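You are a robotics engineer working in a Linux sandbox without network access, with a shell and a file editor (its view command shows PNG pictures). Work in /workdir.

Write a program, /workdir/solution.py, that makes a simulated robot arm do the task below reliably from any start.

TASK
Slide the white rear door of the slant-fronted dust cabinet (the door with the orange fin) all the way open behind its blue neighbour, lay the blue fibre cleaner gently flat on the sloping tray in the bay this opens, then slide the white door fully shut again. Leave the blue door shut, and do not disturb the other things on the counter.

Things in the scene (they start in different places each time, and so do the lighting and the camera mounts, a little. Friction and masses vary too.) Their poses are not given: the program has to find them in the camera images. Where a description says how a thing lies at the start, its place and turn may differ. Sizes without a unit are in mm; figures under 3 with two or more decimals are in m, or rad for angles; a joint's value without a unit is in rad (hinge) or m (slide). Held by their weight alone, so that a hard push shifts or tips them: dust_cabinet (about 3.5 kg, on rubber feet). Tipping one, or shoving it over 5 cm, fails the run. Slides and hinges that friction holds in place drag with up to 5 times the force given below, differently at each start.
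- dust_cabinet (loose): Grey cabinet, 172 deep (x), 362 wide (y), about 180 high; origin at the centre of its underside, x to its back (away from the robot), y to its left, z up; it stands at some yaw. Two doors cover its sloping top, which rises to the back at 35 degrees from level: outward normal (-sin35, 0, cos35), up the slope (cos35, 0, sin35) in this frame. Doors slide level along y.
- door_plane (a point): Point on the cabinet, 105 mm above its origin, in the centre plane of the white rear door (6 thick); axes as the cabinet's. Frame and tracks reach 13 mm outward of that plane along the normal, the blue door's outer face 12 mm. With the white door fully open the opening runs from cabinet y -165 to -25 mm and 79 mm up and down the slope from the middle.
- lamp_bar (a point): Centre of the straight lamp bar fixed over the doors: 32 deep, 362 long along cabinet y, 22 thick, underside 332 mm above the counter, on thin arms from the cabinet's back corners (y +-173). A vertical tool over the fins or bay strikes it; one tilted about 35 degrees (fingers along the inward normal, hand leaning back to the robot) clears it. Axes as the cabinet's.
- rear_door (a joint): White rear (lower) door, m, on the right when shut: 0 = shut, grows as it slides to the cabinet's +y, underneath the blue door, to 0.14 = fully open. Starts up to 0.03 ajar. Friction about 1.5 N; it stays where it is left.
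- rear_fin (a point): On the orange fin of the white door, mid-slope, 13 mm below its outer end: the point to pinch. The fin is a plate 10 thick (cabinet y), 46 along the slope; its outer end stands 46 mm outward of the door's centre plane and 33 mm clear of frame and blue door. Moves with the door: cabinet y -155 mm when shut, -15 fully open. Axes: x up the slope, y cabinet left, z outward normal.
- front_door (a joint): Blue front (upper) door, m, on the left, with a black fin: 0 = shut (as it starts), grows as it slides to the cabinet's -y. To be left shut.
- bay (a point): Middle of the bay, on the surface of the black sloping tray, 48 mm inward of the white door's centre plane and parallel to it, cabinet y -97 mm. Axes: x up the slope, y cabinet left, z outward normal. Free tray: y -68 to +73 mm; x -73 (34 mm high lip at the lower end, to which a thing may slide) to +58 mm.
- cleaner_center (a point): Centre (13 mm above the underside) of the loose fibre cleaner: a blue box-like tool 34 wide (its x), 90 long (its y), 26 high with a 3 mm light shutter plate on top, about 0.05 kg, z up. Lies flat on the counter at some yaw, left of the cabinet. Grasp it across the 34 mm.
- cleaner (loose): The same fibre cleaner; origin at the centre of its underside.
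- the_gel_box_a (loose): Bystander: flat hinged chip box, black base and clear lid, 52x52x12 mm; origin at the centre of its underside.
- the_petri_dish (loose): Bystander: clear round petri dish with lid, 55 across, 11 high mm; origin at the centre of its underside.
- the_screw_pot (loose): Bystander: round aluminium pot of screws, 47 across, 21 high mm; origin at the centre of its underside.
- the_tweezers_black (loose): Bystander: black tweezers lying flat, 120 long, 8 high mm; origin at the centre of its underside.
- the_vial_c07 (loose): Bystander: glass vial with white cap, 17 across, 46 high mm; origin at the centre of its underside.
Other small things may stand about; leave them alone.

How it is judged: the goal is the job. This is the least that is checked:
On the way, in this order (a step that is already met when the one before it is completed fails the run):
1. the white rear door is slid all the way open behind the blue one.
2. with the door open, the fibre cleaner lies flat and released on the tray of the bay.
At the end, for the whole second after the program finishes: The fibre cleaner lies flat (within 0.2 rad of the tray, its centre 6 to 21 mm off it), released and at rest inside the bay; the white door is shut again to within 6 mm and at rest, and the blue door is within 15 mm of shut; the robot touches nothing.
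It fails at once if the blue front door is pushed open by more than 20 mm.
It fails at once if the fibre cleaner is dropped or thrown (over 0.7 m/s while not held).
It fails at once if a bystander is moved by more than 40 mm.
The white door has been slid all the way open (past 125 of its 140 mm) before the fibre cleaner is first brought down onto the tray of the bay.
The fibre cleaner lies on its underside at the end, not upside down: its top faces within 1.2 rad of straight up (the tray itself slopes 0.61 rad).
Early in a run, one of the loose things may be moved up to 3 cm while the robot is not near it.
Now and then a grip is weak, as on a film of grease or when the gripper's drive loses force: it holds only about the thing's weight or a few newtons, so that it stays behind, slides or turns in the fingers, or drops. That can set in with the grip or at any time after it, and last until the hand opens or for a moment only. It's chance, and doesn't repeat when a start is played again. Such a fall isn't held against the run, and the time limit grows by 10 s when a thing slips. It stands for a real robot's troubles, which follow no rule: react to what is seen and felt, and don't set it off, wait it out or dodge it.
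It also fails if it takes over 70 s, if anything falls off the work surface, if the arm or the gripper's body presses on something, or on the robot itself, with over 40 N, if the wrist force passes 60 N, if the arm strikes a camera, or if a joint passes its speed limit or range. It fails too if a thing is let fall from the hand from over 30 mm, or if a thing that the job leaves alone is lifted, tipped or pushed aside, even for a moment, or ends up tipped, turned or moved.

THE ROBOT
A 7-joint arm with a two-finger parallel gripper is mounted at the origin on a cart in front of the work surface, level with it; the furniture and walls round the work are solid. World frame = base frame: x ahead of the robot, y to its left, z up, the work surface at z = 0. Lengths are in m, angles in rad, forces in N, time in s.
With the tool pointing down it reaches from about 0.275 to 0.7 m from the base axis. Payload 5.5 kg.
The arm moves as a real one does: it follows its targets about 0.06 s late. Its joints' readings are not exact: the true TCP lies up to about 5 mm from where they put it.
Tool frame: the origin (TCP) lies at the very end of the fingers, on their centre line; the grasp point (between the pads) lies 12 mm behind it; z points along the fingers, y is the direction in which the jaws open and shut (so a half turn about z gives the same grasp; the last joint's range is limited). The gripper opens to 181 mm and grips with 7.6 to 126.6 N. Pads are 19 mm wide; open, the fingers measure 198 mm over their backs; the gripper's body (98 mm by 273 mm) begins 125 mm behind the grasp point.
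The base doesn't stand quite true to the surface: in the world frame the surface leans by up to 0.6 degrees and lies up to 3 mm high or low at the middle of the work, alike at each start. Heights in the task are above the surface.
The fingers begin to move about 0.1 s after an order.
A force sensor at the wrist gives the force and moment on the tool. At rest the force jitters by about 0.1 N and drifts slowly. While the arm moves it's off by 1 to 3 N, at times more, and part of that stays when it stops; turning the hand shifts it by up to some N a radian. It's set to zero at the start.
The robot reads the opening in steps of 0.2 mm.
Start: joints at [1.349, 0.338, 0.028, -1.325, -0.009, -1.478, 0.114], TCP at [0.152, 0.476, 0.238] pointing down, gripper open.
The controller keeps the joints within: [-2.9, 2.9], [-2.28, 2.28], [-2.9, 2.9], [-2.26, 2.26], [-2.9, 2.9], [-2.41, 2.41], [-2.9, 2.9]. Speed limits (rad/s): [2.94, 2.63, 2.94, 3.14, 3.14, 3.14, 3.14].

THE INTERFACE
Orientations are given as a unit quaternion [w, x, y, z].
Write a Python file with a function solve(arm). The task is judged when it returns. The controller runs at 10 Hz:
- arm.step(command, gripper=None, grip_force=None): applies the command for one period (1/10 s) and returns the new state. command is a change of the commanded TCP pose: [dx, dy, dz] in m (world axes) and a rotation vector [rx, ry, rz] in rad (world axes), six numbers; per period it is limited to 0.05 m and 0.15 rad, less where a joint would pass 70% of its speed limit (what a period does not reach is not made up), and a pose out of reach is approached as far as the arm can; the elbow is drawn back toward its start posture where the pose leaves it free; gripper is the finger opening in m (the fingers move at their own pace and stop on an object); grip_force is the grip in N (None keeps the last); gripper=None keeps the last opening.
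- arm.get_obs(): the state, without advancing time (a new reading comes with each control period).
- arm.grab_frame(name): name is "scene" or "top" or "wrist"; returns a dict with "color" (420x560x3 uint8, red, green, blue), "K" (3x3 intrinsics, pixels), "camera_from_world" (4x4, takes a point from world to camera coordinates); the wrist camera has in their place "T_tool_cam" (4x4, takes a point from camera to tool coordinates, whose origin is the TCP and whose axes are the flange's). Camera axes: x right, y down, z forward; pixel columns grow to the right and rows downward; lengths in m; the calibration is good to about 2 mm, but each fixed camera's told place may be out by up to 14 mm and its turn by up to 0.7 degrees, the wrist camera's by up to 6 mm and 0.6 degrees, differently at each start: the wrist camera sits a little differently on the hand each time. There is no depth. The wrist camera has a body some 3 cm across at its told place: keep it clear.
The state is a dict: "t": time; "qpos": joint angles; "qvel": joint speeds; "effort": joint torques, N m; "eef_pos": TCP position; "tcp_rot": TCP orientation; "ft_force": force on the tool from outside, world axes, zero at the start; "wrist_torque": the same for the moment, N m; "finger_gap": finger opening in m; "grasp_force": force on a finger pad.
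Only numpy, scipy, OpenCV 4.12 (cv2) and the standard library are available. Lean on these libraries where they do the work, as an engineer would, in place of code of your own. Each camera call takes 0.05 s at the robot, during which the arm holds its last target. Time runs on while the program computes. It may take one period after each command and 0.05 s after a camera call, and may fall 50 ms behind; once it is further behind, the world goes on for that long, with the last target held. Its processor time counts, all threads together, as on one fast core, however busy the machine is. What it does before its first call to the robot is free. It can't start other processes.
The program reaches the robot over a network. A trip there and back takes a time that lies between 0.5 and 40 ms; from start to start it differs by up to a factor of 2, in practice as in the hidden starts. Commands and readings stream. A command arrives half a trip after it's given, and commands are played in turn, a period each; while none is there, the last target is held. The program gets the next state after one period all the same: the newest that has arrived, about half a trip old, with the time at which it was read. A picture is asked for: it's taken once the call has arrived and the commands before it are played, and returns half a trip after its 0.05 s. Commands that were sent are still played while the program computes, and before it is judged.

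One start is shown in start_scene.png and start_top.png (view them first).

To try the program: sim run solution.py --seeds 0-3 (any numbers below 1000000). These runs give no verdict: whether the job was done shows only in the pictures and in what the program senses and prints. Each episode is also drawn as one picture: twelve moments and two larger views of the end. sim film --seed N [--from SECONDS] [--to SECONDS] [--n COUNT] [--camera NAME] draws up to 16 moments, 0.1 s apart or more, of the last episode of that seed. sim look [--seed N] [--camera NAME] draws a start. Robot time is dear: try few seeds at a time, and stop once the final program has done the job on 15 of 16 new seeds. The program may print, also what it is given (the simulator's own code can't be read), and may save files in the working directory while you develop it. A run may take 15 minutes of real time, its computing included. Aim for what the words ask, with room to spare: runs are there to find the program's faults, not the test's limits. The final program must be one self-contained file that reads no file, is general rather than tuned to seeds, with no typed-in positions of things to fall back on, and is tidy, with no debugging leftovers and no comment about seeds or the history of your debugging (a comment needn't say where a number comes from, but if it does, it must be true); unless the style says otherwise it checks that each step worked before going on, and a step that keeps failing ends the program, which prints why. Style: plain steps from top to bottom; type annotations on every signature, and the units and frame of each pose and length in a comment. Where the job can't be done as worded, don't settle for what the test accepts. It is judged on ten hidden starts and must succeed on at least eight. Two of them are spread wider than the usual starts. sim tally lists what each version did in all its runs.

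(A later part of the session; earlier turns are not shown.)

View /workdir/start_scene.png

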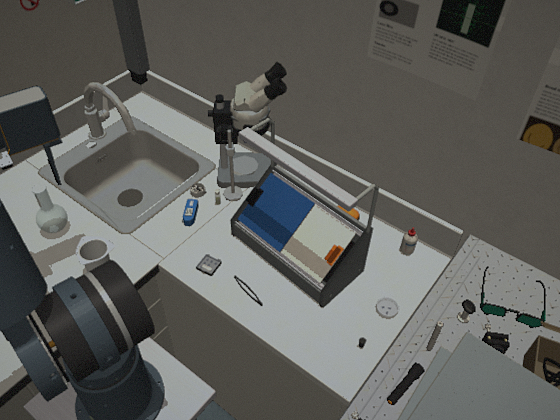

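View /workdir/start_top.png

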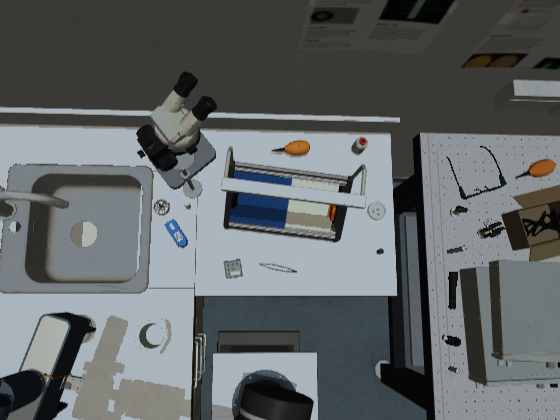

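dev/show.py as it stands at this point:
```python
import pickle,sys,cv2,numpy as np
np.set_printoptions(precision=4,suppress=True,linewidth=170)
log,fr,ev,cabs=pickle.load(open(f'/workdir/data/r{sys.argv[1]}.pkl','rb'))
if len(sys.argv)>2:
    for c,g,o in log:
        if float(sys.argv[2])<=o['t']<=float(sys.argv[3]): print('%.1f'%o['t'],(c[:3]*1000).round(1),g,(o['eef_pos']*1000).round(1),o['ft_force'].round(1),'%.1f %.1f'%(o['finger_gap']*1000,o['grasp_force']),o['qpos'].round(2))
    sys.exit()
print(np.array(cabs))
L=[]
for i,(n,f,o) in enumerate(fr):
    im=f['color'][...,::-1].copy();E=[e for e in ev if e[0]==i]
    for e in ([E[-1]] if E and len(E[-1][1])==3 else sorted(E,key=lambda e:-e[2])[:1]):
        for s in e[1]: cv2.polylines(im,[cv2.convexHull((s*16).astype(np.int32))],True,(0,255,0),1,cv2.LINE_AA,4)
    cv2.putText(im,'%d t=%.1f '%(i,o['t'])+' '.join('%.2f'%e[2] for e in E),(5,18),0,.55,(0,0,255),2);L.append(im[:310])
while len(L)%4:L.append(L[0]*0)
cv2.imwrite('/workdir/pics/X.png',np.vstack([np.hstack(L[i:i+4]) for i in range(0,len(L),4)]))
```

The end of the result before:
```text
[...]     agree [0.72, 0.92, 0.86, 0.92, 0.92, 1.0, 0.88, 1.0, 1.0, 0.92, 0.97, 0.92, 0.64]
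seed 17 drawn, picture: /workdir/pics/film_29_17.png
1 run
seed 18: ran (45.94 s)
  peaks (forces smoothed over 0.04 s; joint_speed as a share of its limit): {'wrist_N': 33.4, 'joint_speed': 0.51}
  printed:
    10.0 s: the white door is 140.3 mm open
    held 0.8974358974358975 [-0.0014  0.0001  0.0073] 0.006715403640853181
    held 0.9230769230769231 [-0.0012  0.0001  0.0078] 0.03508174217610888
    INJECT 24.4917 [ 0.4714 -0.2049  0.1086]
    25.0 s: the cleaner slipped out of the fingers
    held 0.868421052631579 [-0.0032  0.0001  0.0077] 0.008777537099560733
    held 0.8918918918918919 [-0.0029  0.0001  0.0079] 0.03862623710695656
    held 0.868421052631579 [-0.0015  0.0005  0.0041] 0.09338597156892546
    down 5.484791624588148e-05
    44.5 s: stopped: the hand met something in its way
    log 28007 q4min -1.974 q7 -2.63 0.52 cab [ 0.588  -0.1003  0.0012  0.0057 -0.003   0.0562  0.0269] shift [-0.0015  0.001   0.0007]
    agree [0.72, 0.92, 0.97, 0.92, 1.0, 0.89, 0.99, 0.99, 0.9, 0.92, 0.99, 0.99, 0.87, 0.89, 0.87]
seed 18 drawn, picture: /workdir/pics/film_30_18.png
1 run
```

```bash
cd /workdir; python3 dev/show.py 28007 40 45 | cut -c1-110;  echo; python3 dev/show.py 25704 24 34 | cut -c1-110 | awk 'NR%2'; python3 dev/show.py 25704 >/dev/null; sim film --seed 18 --from 24.3 --to 45 --n 16
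```

View /workdir/pics/X.png

View /workdir/pics/film_30_18.png

```text
40.0 [0. 0. 0.] None [ 557.2 -197.4  126.4] [ 1.  -0.4 -0.2] 34.1 5.4 [-0.46  0.26 -0.09 -1.94  0.75 -0.54 -1.
40.1 [0. 0. 0.] None [ 556.5 -197.8  126. ] [ 0.6 -0.1 -0.4] 34.1 5.4 [-0.46  0.26 -0.09 -1.94  0.75 -0.54 -1.
40.2 [ 1.1  0.1 -1.6] None [ 556.8 -198.5  126.1] [ 0.3 -0.6 -0.2] 34.1 5.4 [-0.46  0.26 -0.09 -1.94  0.75 -0.
40.3 [ 2.3  0.1 -3.3] None [ 558.5 -199.7  126.3] [ 0.2 -0.   0.1] 34.1 5.4 [-0.46  0.26 -0.08 -1.94  0.75 -0.
40.4 [ 3.4  0.2 -4.9] None [ 561.4 -199.8  123.6] [0.3 0.3 0.3] 34.1 5.4 [-0.46  0.27 -0.08 -1.94  0.75 -0.52 
40.5 [ 4.   0.3 -5.7] None [ 564.7 -198.7  116.6] [ 0.2 -0.3  0.1] 34.1 5.4 [-0.47  0.29 -0.07 -1.94  0.76 -0.
40.6 [ 4.   0.3 -5.7] None [ 567.8 -197.5  108.2] [ 0.7  0.8 -0.3] 34.1 5.4 [-0.47  0.3  -0.06 -1.94  0.78 -0.
40.7 [ 4.   0.3 -5.7] None [ 570.9 -196.6  100.9] [ 0.6  0.2 -0.7] 34.1 5.4 [-0.48  0.32 -0.05 -1.94  0.79 -0.
40.8 [ 4.   0.3 -5.7] None [ 574.1 -196.    94.7] [ 0.3 -0.2 -0.5] 34.1 5.4 [-0.48  0.33 -0.04 -1.94  0.8  -0.
40.9 [ 4.   0.3 -5.7] None [ 577.4 -195.3   88.6] [ 0.2  0.1 -0.3] 34.1 5.4 [-0.49  0.35 -0.03 -1.94  0.81 -0.
41.0 [ 4.   0.3 -5.7] None [ 582.5 -195.6   83.9] [-0. -0. -0.] 34.1 5.4 [-0.49  0.36 -0.01 -1.93  0.82 -0.44 
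41.1 [ 3.   0.2 -4.3] None [ 587.4 -195.8   79.2] [ 0.8 -0.  -0.4] 34.1 5.4 [-0.49  0.37 -0.   -1.93  0.83 -0.
41.2 [ 2.2  0.1 -3.1] None [ 590.4 -195.6   75.2] [ 0.4 -0.1 -0.9] 34.1 5.4 [-0.5   0.38  0.   -1.93  0.83 -0.
41.3 [ 1.6  0.1 -2.2] None [ 592.6 -195.8   72.8] [ 0.4 -0.  -0.7] 34.1 5.4 [-0.5   0.39  0.01 -1.92  0.84 -0.
41.4 [ 1.2  0.1 -1.7] None [ 594.3 -196.1   71.5] [ 0.3  0.1 -0.1] 34.1 5.4 [-0.5   0.39  0.01 -1.92  0.84 -0.
41.5 [ 1.   0.1 -1.4] None [ 595.7 -196.1   70.3] [ 0.1  0.1 -0.4] 34.1 5.4 [-0.5   0.4   0.02 -1.92  0.84 -0.
41.6 [ 0.7  0.  -1. ] None [ 596.6 -196.    69. ] [ 0.4 -0.2 -0.1] 34.1 5.4 [-0.5   0.4   0.02 -1.92  0.85 -0.
41.7 [ 0.5  0.  -0.8] None [ 597.2 -195.9   68. ] [ 0.3 -0.2 -0.5] 34.1 5.4 [-0.5   0.4   0.02 -1.92  0.85 -0.
41.8 [ 0.4  0.  -0.5] None [ 597.7 -195.9   67.3] [ 0.3 -0.1 -0.2] 34.1 5.4 [-0.51  0.4   0.02 -1.92  0.85 -0.
41.9 [ 0.3  0.  -0.5] None [ 598.1 -195.9   66.8] [ 0.5 -0.  -0.2] 34.1 5.4 [-0.51  0.41  0.03 -1.92  0.85 -0.
42.0 [ 0.3  0.  -0.5] None [ 598.5 -195.9   66.4] [ 0.4 -0.1 -0.4] 34.1 5.4 [-0.51  0.41  0.03 -1.92  0.85 -0.
42.1 [ 0.3  0.  -0.5] None [ 598.8 -195.9   65.9] [ 0.4  0.  -0.5] 34.1 5.4 [-0.51  0.41  0.03 -1.92  0.85 -0.
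42.2 [ 0.3  0.  -0.5] None [ 599.1 -195.8   65.3] [ 0.4 -0.1 -0. ] 34.1 5.4 [-0.51  0.41  0.03 -1.92  0.85 -0.
42.3 [ 0.3  0.  -0.5] None [ 599.5 -195.8   64.8] [ 0.1 -0.2 -0.2] 34.1 5.4 [-0.51  0.41  0.03 -1.92  0.85 -0.
42.4 [ 0.3  0.  -0.5] None [ 599.8 -195.8   64.3] [ 0.3 -0.1 -0.3] 34.1 5.4 [-0.51  0.41  0.03 -1.92  0.85 -0.
42.5 [ 0.3  0.  -0.5] None [ 600.2 -195.8   63.8] [ 0.3 -0.3 -0.4] 34.1 5.4 [-0.51  0.41  0.03 -1.92  0.85 -0.
42.6 [ 0.3  0.  -0.5] None [ 600.5 -195.8   63.3] [ 0.4 -0.1 -0.5] 34.1 5.4 [-0.51  0.41  0.04 -1.92  0.85 -0.
42.7 [ 0.3  0.  -0.5] None [ 600.8 -195.7   62.8] [ 0.3  0.1 -0.2] 34.1 5.4 [-0.51  0.41  0.04 -1.92  0.85 -0.
42.8 [ 0.3  0.  -0.5] None [ 601.2 -195.7   62.3] [ 0.4 -0.1 -0.5] 34.1 5.4 [-0.51  0.42  0.04 -1.92  0.85 -0.
42.9 [ 0.3  0.  -0.5] None [ 601.5 -195.7   61.8] [ 0.1  0.  -0.3] 34.1 5.4 [-0.51  0.42  0.04 -1.92  0.85 -0.
43.0 [ 0.3  0.  -0.5] None [ 601.9 -195.7   61.3] [0.  0.  0.1] 34.1 5.4 [-0.52  0.42  0.04 -1.92  0.85 -0.39 
43.1 [ 0.3  0.  -0.5] None [ 602.3 -195.6   60.9] [-0.3  0.4  0.5] 34.1 5.4 [-0.52  0.42  0.04 -1.92  0.85 -0.
43.2 [ 0.3  0.  -0.5] None [ 602.6 -195.6   60.4] [ 0.  -0.   0.5] 34.1 5.4 [-0.52  0.42  0.05 -1.92  0.85 -0.
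43.3 [ 0.3  0.  -0.5] None [ 602.9 -195.6   59.9] [0.2 0.1 0.9] 34.1 5.4 [-0.52  0.42  0.05 -1.92  0.85 -0.38 
43.4 [ 0.3  0.  -0.5] None [ 603.3 -195.6   59.4] [ 0.1 -0.   0.8] 34.1 5.4 [-0.52  0.42  0.05 -1.92  0.85 -0.
43.5 [ 0.3  0.  -0.5] None [ 603.6 -195.5   58.9] [0.2 0.  0.6] 34.1 5.4 [-0.52  0.42  0.05 -1.92  0.85 -0.38 
43.6 [ 0.3  0.  -0.5] None [ 603.9 -195.5   58.4] [ 0.3 -0.   0.4] 34.1 5.4 [-0.52  0.42  0.05 -1.92  0.85 -0.
43.7 [ 0.3  0.  -0.5] None [ 604.3 -195.5   57.9] [0.1 0.1 0.6] 34.1 5.4 [-0.52  0.43  0.05 -1.92  0.85 -0.38 
43.8 [ 0.3  0.  -0.5] None [ 604.6 -195.5   57.4] [0.1 0.1 0.4] 34.1 5.4 [-0.52  0.43  0.05 -1.92  0.85 -0.38 
43.9 [ 0.3  0.  -0.5] None [ 605.  -195.4   56.9] [0.2 0.4 0.3] 34.1 5.4 [-0.52  0.43  0.05 -1.92  0.85 -0.38 
44.0 [ 0.3  0.  -0.5] None [ 605.3 -195.5   56.5] [-5.6  0.4  8.7] 34.1 9.1 [-0.52  0.43  0.06 -1.92  0.85 -0.
44.1 [0. 0. 0.] 0.05 [ 605.4 -195.7   56.3] [-11.6   1.3  17. ] 34.1 11.4 [-0.52  0.43  0.06 -1.92  0.85 -0.37
44.2 [0. 0. 0.] None [ 605.5 -195.4   56.3] [-19.3   4.3  20.9] 35.1 14.0 [-0.52  0.43  0.06 -1.92  0.85 -0.37
44.3 [0. 0. 0.] None [ 605.5 -195.5   56.3] [-17.6   7.   20.4] 35.1 13.5 [-0.52  0.43  0.06 -1.92  0.85 -0.37
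44.4 [-1.3 -0.1  1.8] None [ 605.5 -195.5   56.3] [-18.4   6.5  20.6] 35.1 13.8 [-0.52  0.43  0.06 -1.92  0.85
44.5 [ 1.3  0.1 -1.8] None [ 605.5 -195.5   56.3] [-18.3   6.7  20.8] 35.1 13.7 [-0.52  0.43  0.06 -1.92  0.85

24.1 [0. 0. 0.] None [ 582.5 -158.7  146.5] [ 0.6 -0.2 -0.1] 49.9 0.0 [-0.4   0.23 -0.03 -1.91  0.63 -0.55 -1.
24.3 [0. 0. 0.] None [ 582.1 -158.7  145.5] [ 0.2 -0.   0.6] 49.9 0.0 [-0.4   0.23 -0.03 -1.91  0.63 -0.55 -1.
24.5 [ 0.2 -0.  -4.6] None [ 582.1 -158.7  145.3] [-0.3 -1.   0.8] 49.9 0.0 [-0.4   0.23 -0.03 -1.91  0.63 -0.
24.7 [  0.5  -0.  -10.2] None [ 586.6 -160.   132.2] [0.3 0.3 1. ] 49.9 0.0 [-0.41  0.26 -0.03 -1.92  0.68 -0.
24.9 [ 0.4  0.1 -0.6] None [ 582.6 -158.9  113. ] [ 0.   0.2 -0.7] 49.9 0.0 [-0.42  0.29 -0.02 -1.93  0.71 -0.
25.1 [ 1.9  0.2 -2.8] None [ 585.9 -158.9  113.8] [ 0.4 -0.1  1.3] 49.9 0.0 [-0.42  0.29 -0.02 -1.93  0.72 -0.
25.3 [ 3.   0.4 -4.3] None [ 589.9 -157.4  105.9] [ 0.2 -0.4  0.7] 49.9 0.0 [-0.42  0.31 -0.01 -1.93  0.73 -0.
25.5 [ 3.7  0.5 -5.2] None [ 594.2 -155.5   93.6] [ 0.2  0.4 -0. ] 49.9 0.0 [-0.42  0.33  0.01 -1.93  0.75 -0.
25.7 [ 3.9  0.5 -5.5] None [ 604.  -155.5   84.5] [ 0.2 -0.5  1. ] 49.9 0.0 [-0.43  0.36  0.02 -1.92  0.76 -0.
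25.9 [ 3.7  0.5 -5.2] None [ 612.3 -154.8   74. ] [ 0.1 -0.7  0.1] 49.9 0.0 [-0.43  0.39  0.04 -1.92  0.78 -0.
26.1 [ 3.   0.4 -4.3] None [ 619.4 -154.    64.4] [ 0.6 -0.5 -0.4] 49.9 0.0 [-0.44  0.42  0.05 -1.91  0.79 -0.
26.3 [ 1.9  0.2 -2.8] None [ 624.7 -153.4   57. ] [ 0.3  0.4 -0. ] 49.9 0.0 [-0.44  0.43  0.07 -1.91  0.8  -0.
26.5 [ 0.4  0.1 -0.6] None [ 627.3 -153.    53.2] [0.4 0.4 0.2] 49.9 0.0 [-0.45  0.44  0.07 -1.9   0.81 -0.36 
26.7 [0. 0. 0.] None [ 627.6 -153.2   53. ] [0.3 0.1 0.4] 49.9 0.0 [-0.45  0.44  0.07 -1.9   0.81 -0.36 -1.1 ]
26.9 [0. 0. 0.] 0.0 [ 627.8 -153.3   53. ] [0.4 0.  0.2] 49.9 0.0 [-0.45  0.44  0.08 -1.9   0.81 -0.36 -1.1 ]
27.1 [0. 0. 0.] None [ 628.  -152.9   53.1] [0.  0.1 0.5] 34.6 7.8 [-0.45  0.44  0.08 -1.9   0.81 -0.36 -1.1 ]
27.3 [-1.2 -0.1  1.7] None [ 628.  -152.9   53.1] [-0.1  0.   0.4] 34.6 7.8 [-0.45  0.44  0.08 -1.9   0.81 -0.
27.5 [-4.7 -0.6  6.7] None [ 626.6 -153.6   61.5] [1.1 0.6 0.1] 34.6 7.8 [-0.45  0.43  0.07 -1.9   0.8  -0.37 
27.7 [-6.2 -0.8  8.8] None [ 612.4 -157.7   78.8] [-0.3 -0.1 -0.3] 34.6 7.8 [-0.44  0.38  0.04 -1.92  0.77 -0.
27.9 [-5.7 -0.7  8.1] None [ 599.5 -157.6   96.3] [ 1.3  0.2 -0.4] 34.6 7.8 [-0.43  0.34  0.01 -1.93  0.75 -0.
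28.1 [-3.2 -0.4  4.5] None [ 589.5 -158.5  109.7] [-0.2  0.3  0.3] 34.6 7.8 [-0.42  0.3  -0.01 -1.93  0.73 -0.
28.3 [2.  0.3 1.4] None [ 585.9 -158.6  113.8] [ 0.   0.1 -0.8] 34.3 24.5 [-0.42  0.29 -0.02 -1.93  0.72 -0.49
28.5 [4.4 0.7 3.2] None [ 588.6 -158.5  116.4] [-0.3 -0.4 -0. ] 34.3 24.5 [-0.41  0.29 -0.02 -1.92  0.69 -0.49
28.7 [0. 0. 0.] None [ 598.6 -157.   123.6] [1.  0.1 0.5] 34.3 24.5 [-0.4   0.29 -0.01 -1.9   0.67 -0.5  -1.05
28.9 [0. 0. 0.] None [ 598.2 -156.5  122.1] [ 0.5  0.2 -0.3] 34.3 24.5 [-0.4   0.29 -0.01 -1.9   0.67 -0.5  -1
29.1 [ 2.3  0.3 -3.3] None [ 598.5 -156.   119.2] [-0.9  0.1 -0.2] 34.3 24.5 [-0.4   0.3  -0.01 -1.9   0.67 -0
29.3 [ 4.   0.5 -5.7] None [ 606.6 -153.8  110.2] [0.4 0.4 0.6] 34.3 24.5 [-0.4   0.32  0.   -1.9   0.68 -0.47
29.5 [ 4.   0.5 -5.7] None [ 615.1 -151.9   97.9] [0.  0.3 0.1] 34.3 24.5 [-0.4   0.35  0.02 -1.89  0.7  -0.45
29.7 [ 4.   0.5 -5.7] None [ 623.1 -152.7   87.2] [ 0.2 -0.1 -0.1] 34.3 24.5 [-0.41  0.38  0.03 -1.89  0.71 -0
29.9 [ 2.5  0.3 -3.5] None [ 629.9 -152.1   76.8] [ 0.1  0.3 -0.3] 34.3 24.5 [-0.41  0.41  0.05 -1.88  0.72 -0
30.1 [ 1.3  0.2 -1.9] None [ 633.7 -152.    71.8] [0.6 0.3 0. ] 34.3 24.5 [-0.41  0.42  0.06 -1.88  0.73 -0.39
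30.3 [ 0.8  0.1 -1.2] None [ 636.1 -151.9   69.3] [ 0.3  0.2 -0.3] 34.3 24.5 [-0.42  0.43  0.06 -1.88  0.73 -0
30.5 [ 0.4  0.1 -0.6] None [ 637.3 -151.6   67.2] [0.4 0.1 0.1] 34.3 7.9 [-0.42  0.43  0.06 -1.87  0.73 -0.38 
30.7 [ 0.3  0.  -0.5] None [ 638.  -151.6   66.2] [ 0.1  0.3 -0.1] 34.3 7.9 [-0.42  0.43  0.06 -1.87  0.74 -0.
30.9 [ 0.3  0.  -0.5] None [ 638.7 -151.5   65.2] [ 0.5 -0.3 -0.3] 34.3 7.9 [-0.42  0.44  0.07 -1.87  0.74 -0.
31.1 [ 0.3  0.  -0.5] None [ 639.3 -151.4   64.2] [ 0.3 -0.1 -0.6] 34.3 7.9 [-0.42  0.44  0.07 -1.87  0.74 -0.
31.3 [ 0.3  0.  -0.5] None [ 640.  -151.3   63.2] [ 0.  -0.1 -0.4] 34.3 7.9 [-0.42  0.44  0.07 -1.87  0.74 -0.
31.5 [ 0.3  0.  -0.5] None [ 640.7 -151.2   62.2] [ 0.  -0.1  0.2] 34.3 7.9 [-0.42  0.44  0.07 -1.87  0.74 -0.
31.7 [ 0.3  0.  -0.5] None [ 641.2 -151.    61.1] [-2.8 -0.1  1.4] 34.3 7.9 [-0.42  0.45  0.07 -1.87  0.74 -0.
31.9 [ 0.3  0.  -0.5] None [ 642.  -151.    60.2] [-1.9  0.1  1.2] 34.1 8.0 [-0.42  0.45  0.08 -1.87  0.74 -0.
32.1 [ 0.3  0.  -0.5] None [ 642.7 -151.    59.2] [-2.3 -0.3  0.9] 34.1 8.0 [-0.42  0.45  0.08 -1.87  0.74 -0.
32.3 [ 0.3  0.  -0.5] None [ 643.5 -151.    58.3] [-2.  -0.4  1. ] 33.8 8.0 [-0.42  0.45  0.08 -1.87  0.74 -0.
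32.5 [ 0.3  0.  -0.5] None [ 644.1 -150.9   57.3] [-2.5 -0.7  1.3] 33.8 8.0 [-0.42  0.46  0.08 -1.87  0.74 -0.
32.7 [ 0.3  0.  -0.5] None [ 644.8 -150.7   56.3] [-2.4 -0.4  1.3] 33.8 8.0 [-0.43  0.46  0.08 -1.87  0.74 -0.
32.9 [ 0.3  0.  -0.5] None [ 645.5 -150.6   55.3] [-2.2 -0.4  1. ] 33.8 8.0 [-0.43  0.46  0.09 -1.87  0.74 -0.
33.1 [0. 0. 0.] 0.05 [ 646.  -150.6   54.7] [-15.4   2.   19. ] 33.8 19.8 [-0.43  0.46  0.09 -1.87  0.74 -0.35
33.3 [0. 0. 0.] None [ 646.  -150.3   54.7] [-20.4   3.3  22.4] 34.8 14.8 [-0.43  0.46  0.09 -1.87  0.74 -0.35
33.5 [ 1.3  0.2 -1.8] None [ 646.  -150.3   54.7] [-20.2   4.   22.2] 34.8 14.6 [-0.43  0.46  0.09 -1.87  0.74
picture: /workdir/pics/part_0_18.png
```

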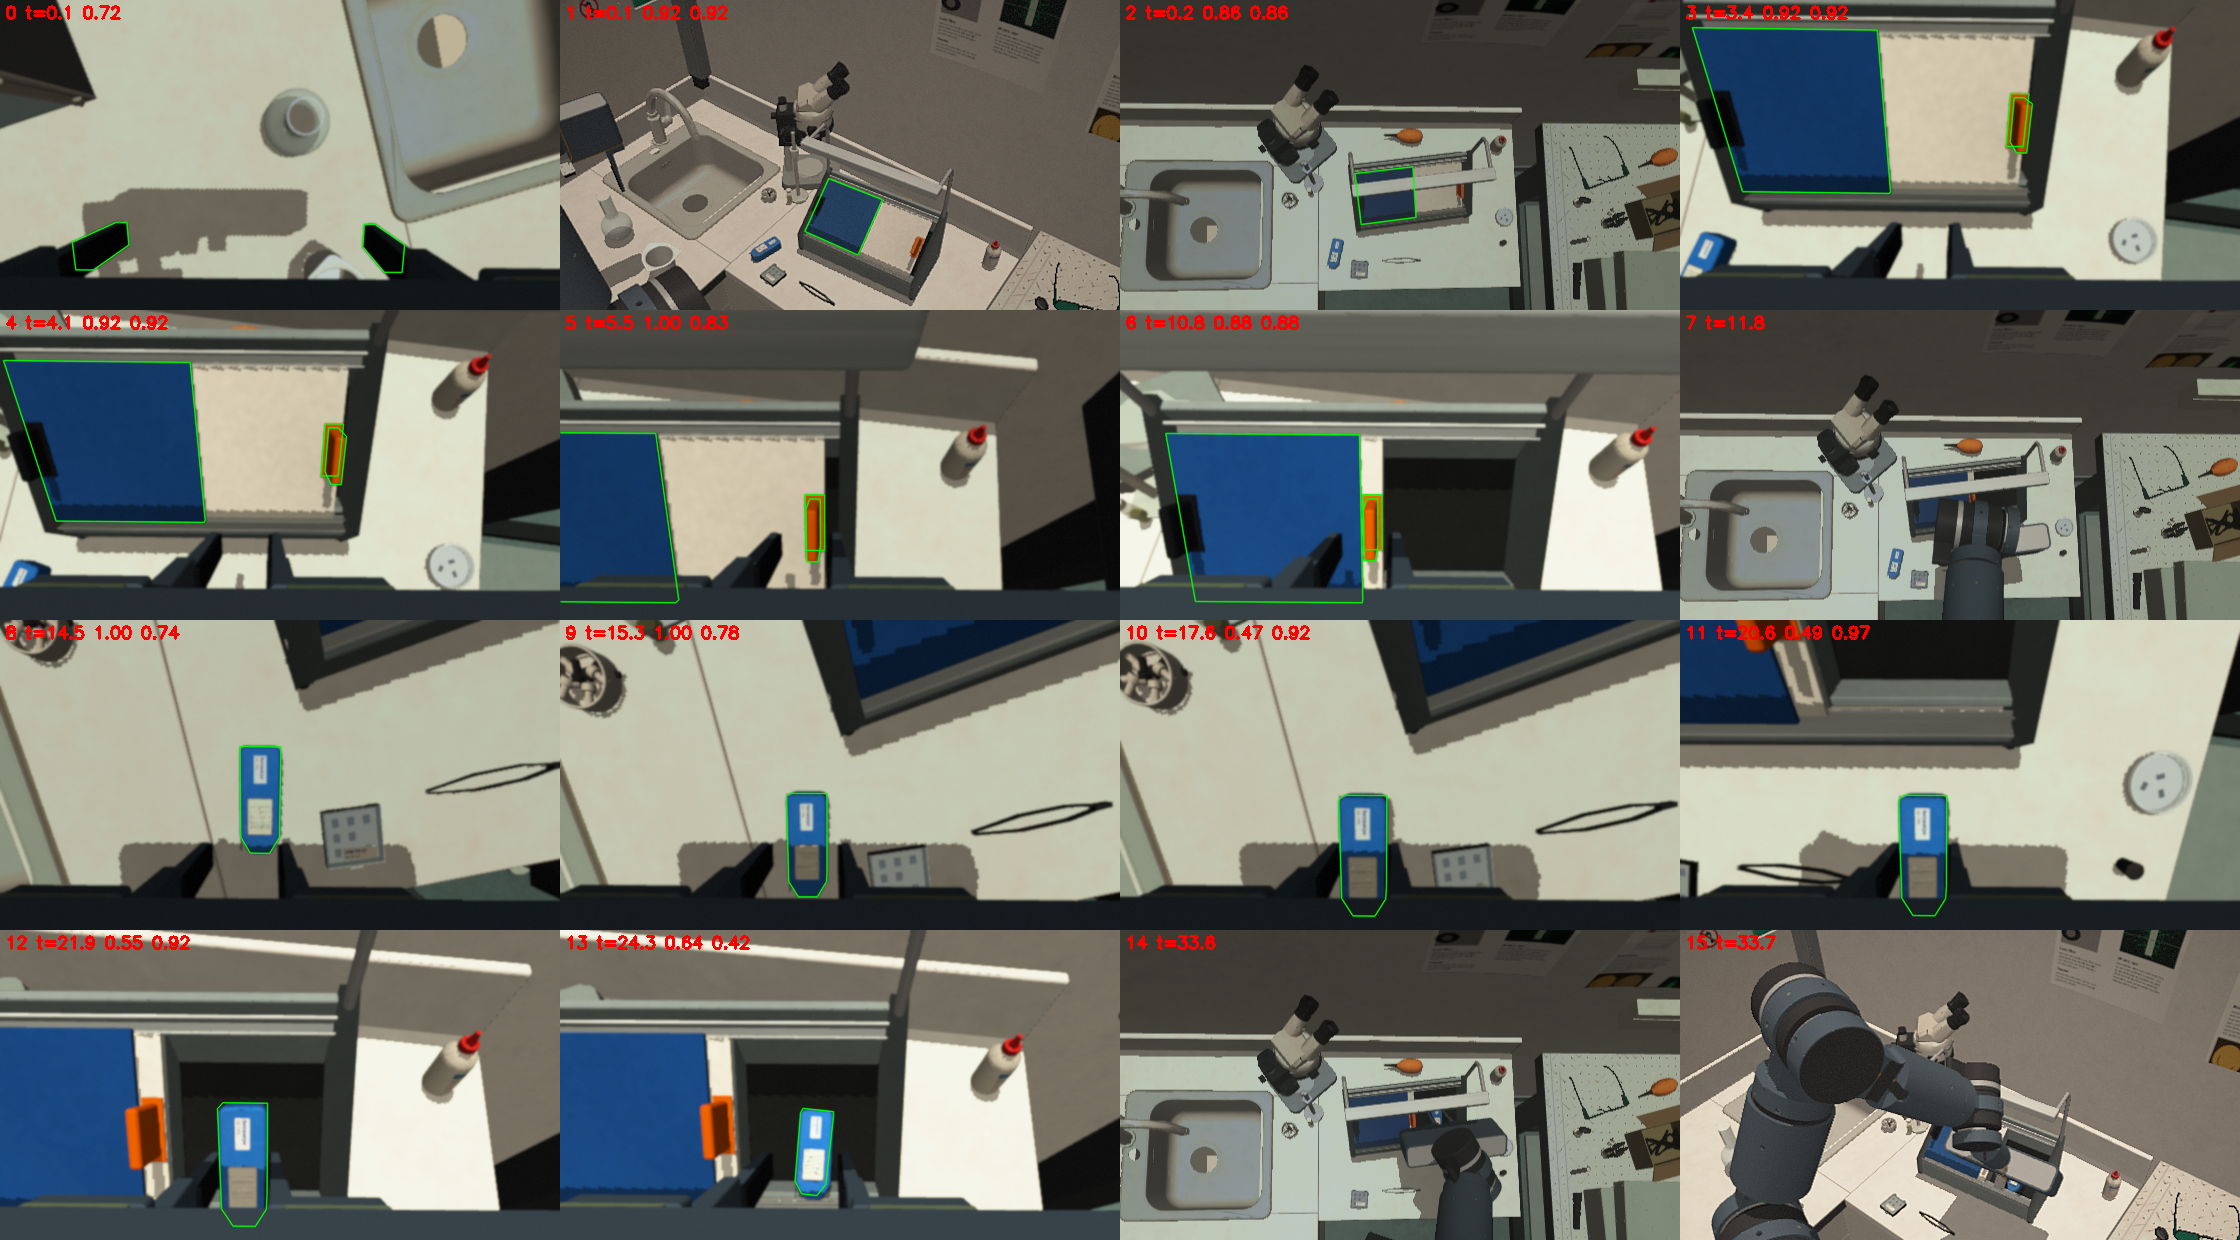

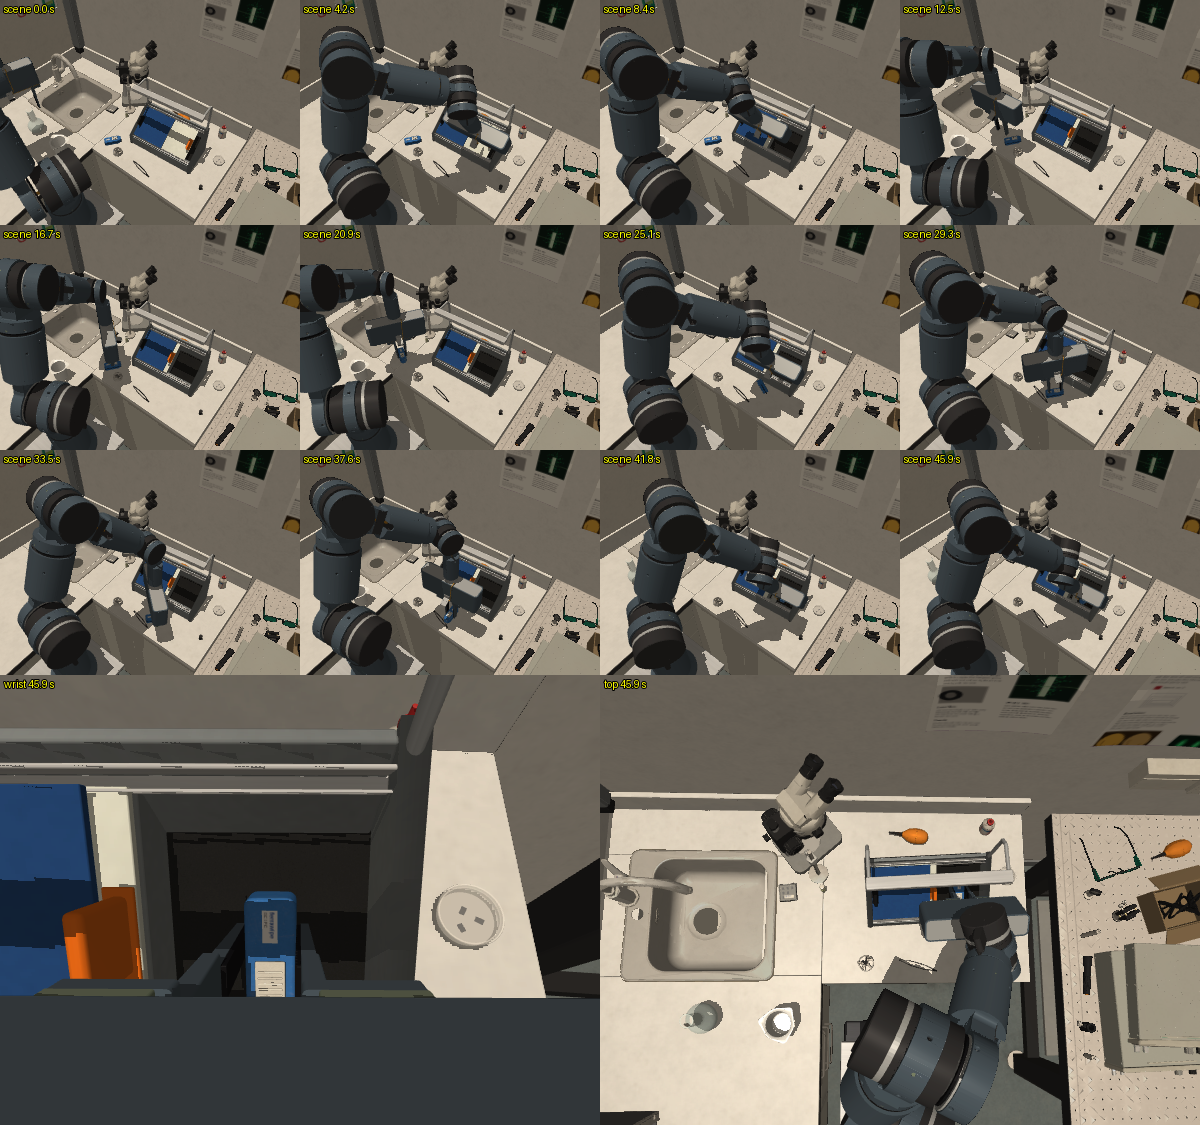

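```bash
cd /workdir; python3 - <<'E'
import pickle,glob,numpy as np
for p in sorted(glob.glob('data/r*.pkl')):
    l=pickle.load(open(p,'rb'))[0];out=[];last=-9
    for c,g,o in l:
        f=o['grasp_force'] if abs(o['finger_gap']-.034)<.0015 else 0
        if abs(f-last)>1.5: out.append('%.1f:%.0f'%(o['t'],f));last=f
    print(p,*out)
E
sim film --seed 17 --from 22 --to 34 --n 8 --camera wrist
```

```text
data/r1123.pkl 0.0:0 15.6:8 16.0:0 20.1:8 20.9:25 27.4:8 28.6:0
data/r25704.pkl 0.0:0 16.9:8 17.7:25 22.0:0 27.1:8 28.3:24 30.4:8 33.0:14 33.1:20 33.2:15
data/r28007.pkl 0.0:0 18.2:8 19.0:25 24.7:0 33.9:8 34.3:5 44.0:9 44.1:11 44.2:14
data/r31131.pkl 0.2:0 15.9:8 16.8:25 23.6:8 26.0:0
data/r33131.pkl 0.2:0 19.8:8 20.7:25 22.6:11 22.7:25 27.2:8 27.8:0
data/r35788.pkl 0.2:0 15.9:8 16.8:25 23.2:8 25.2:0
data/r40974.pkl 0.2:0 17.2:8 18.1:25 25.6:8 27.5:0
data/r42891.pkl 0.2:0 17.0:8 17.9:25 25.7:8 27.7:0
data/r43338.pkl 0.2:0 16.6:8 16.8:25 24.2:8 25.6:25 25.7:0
data/r45605.pkl 0.2:0 16.2:8 16.4:25 23.6:8 25.4:25 25.5:0
data/r47133.pkl 0.2:0 16.0:8 16.2:25 23.3:8 24.7:25 24.8:0
data/r5176.pkl 0.2:0 17.1:8 18.0:25 26.3:8 28.1:0
data/r53420.pkl 0.2:0 16.2:20 23.5:8 24.7:0
data/r61458.pkl 0.0:0 17.9:8 18.8:25 21.6:0 27.1:8 28.0:25 33.0:8 34.7:0
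data/r68023.pkl 0.2:0 17.2:8 18.1:25 25.4:8 26.8:0
data/r87761.pkl 0.2:0 16.5:8 16.7:25 24.2:8 25.6:25 25.7:0
picture: /workdir/pics/part_1_17.png
```

View /workdir/pics/part_1_17.png

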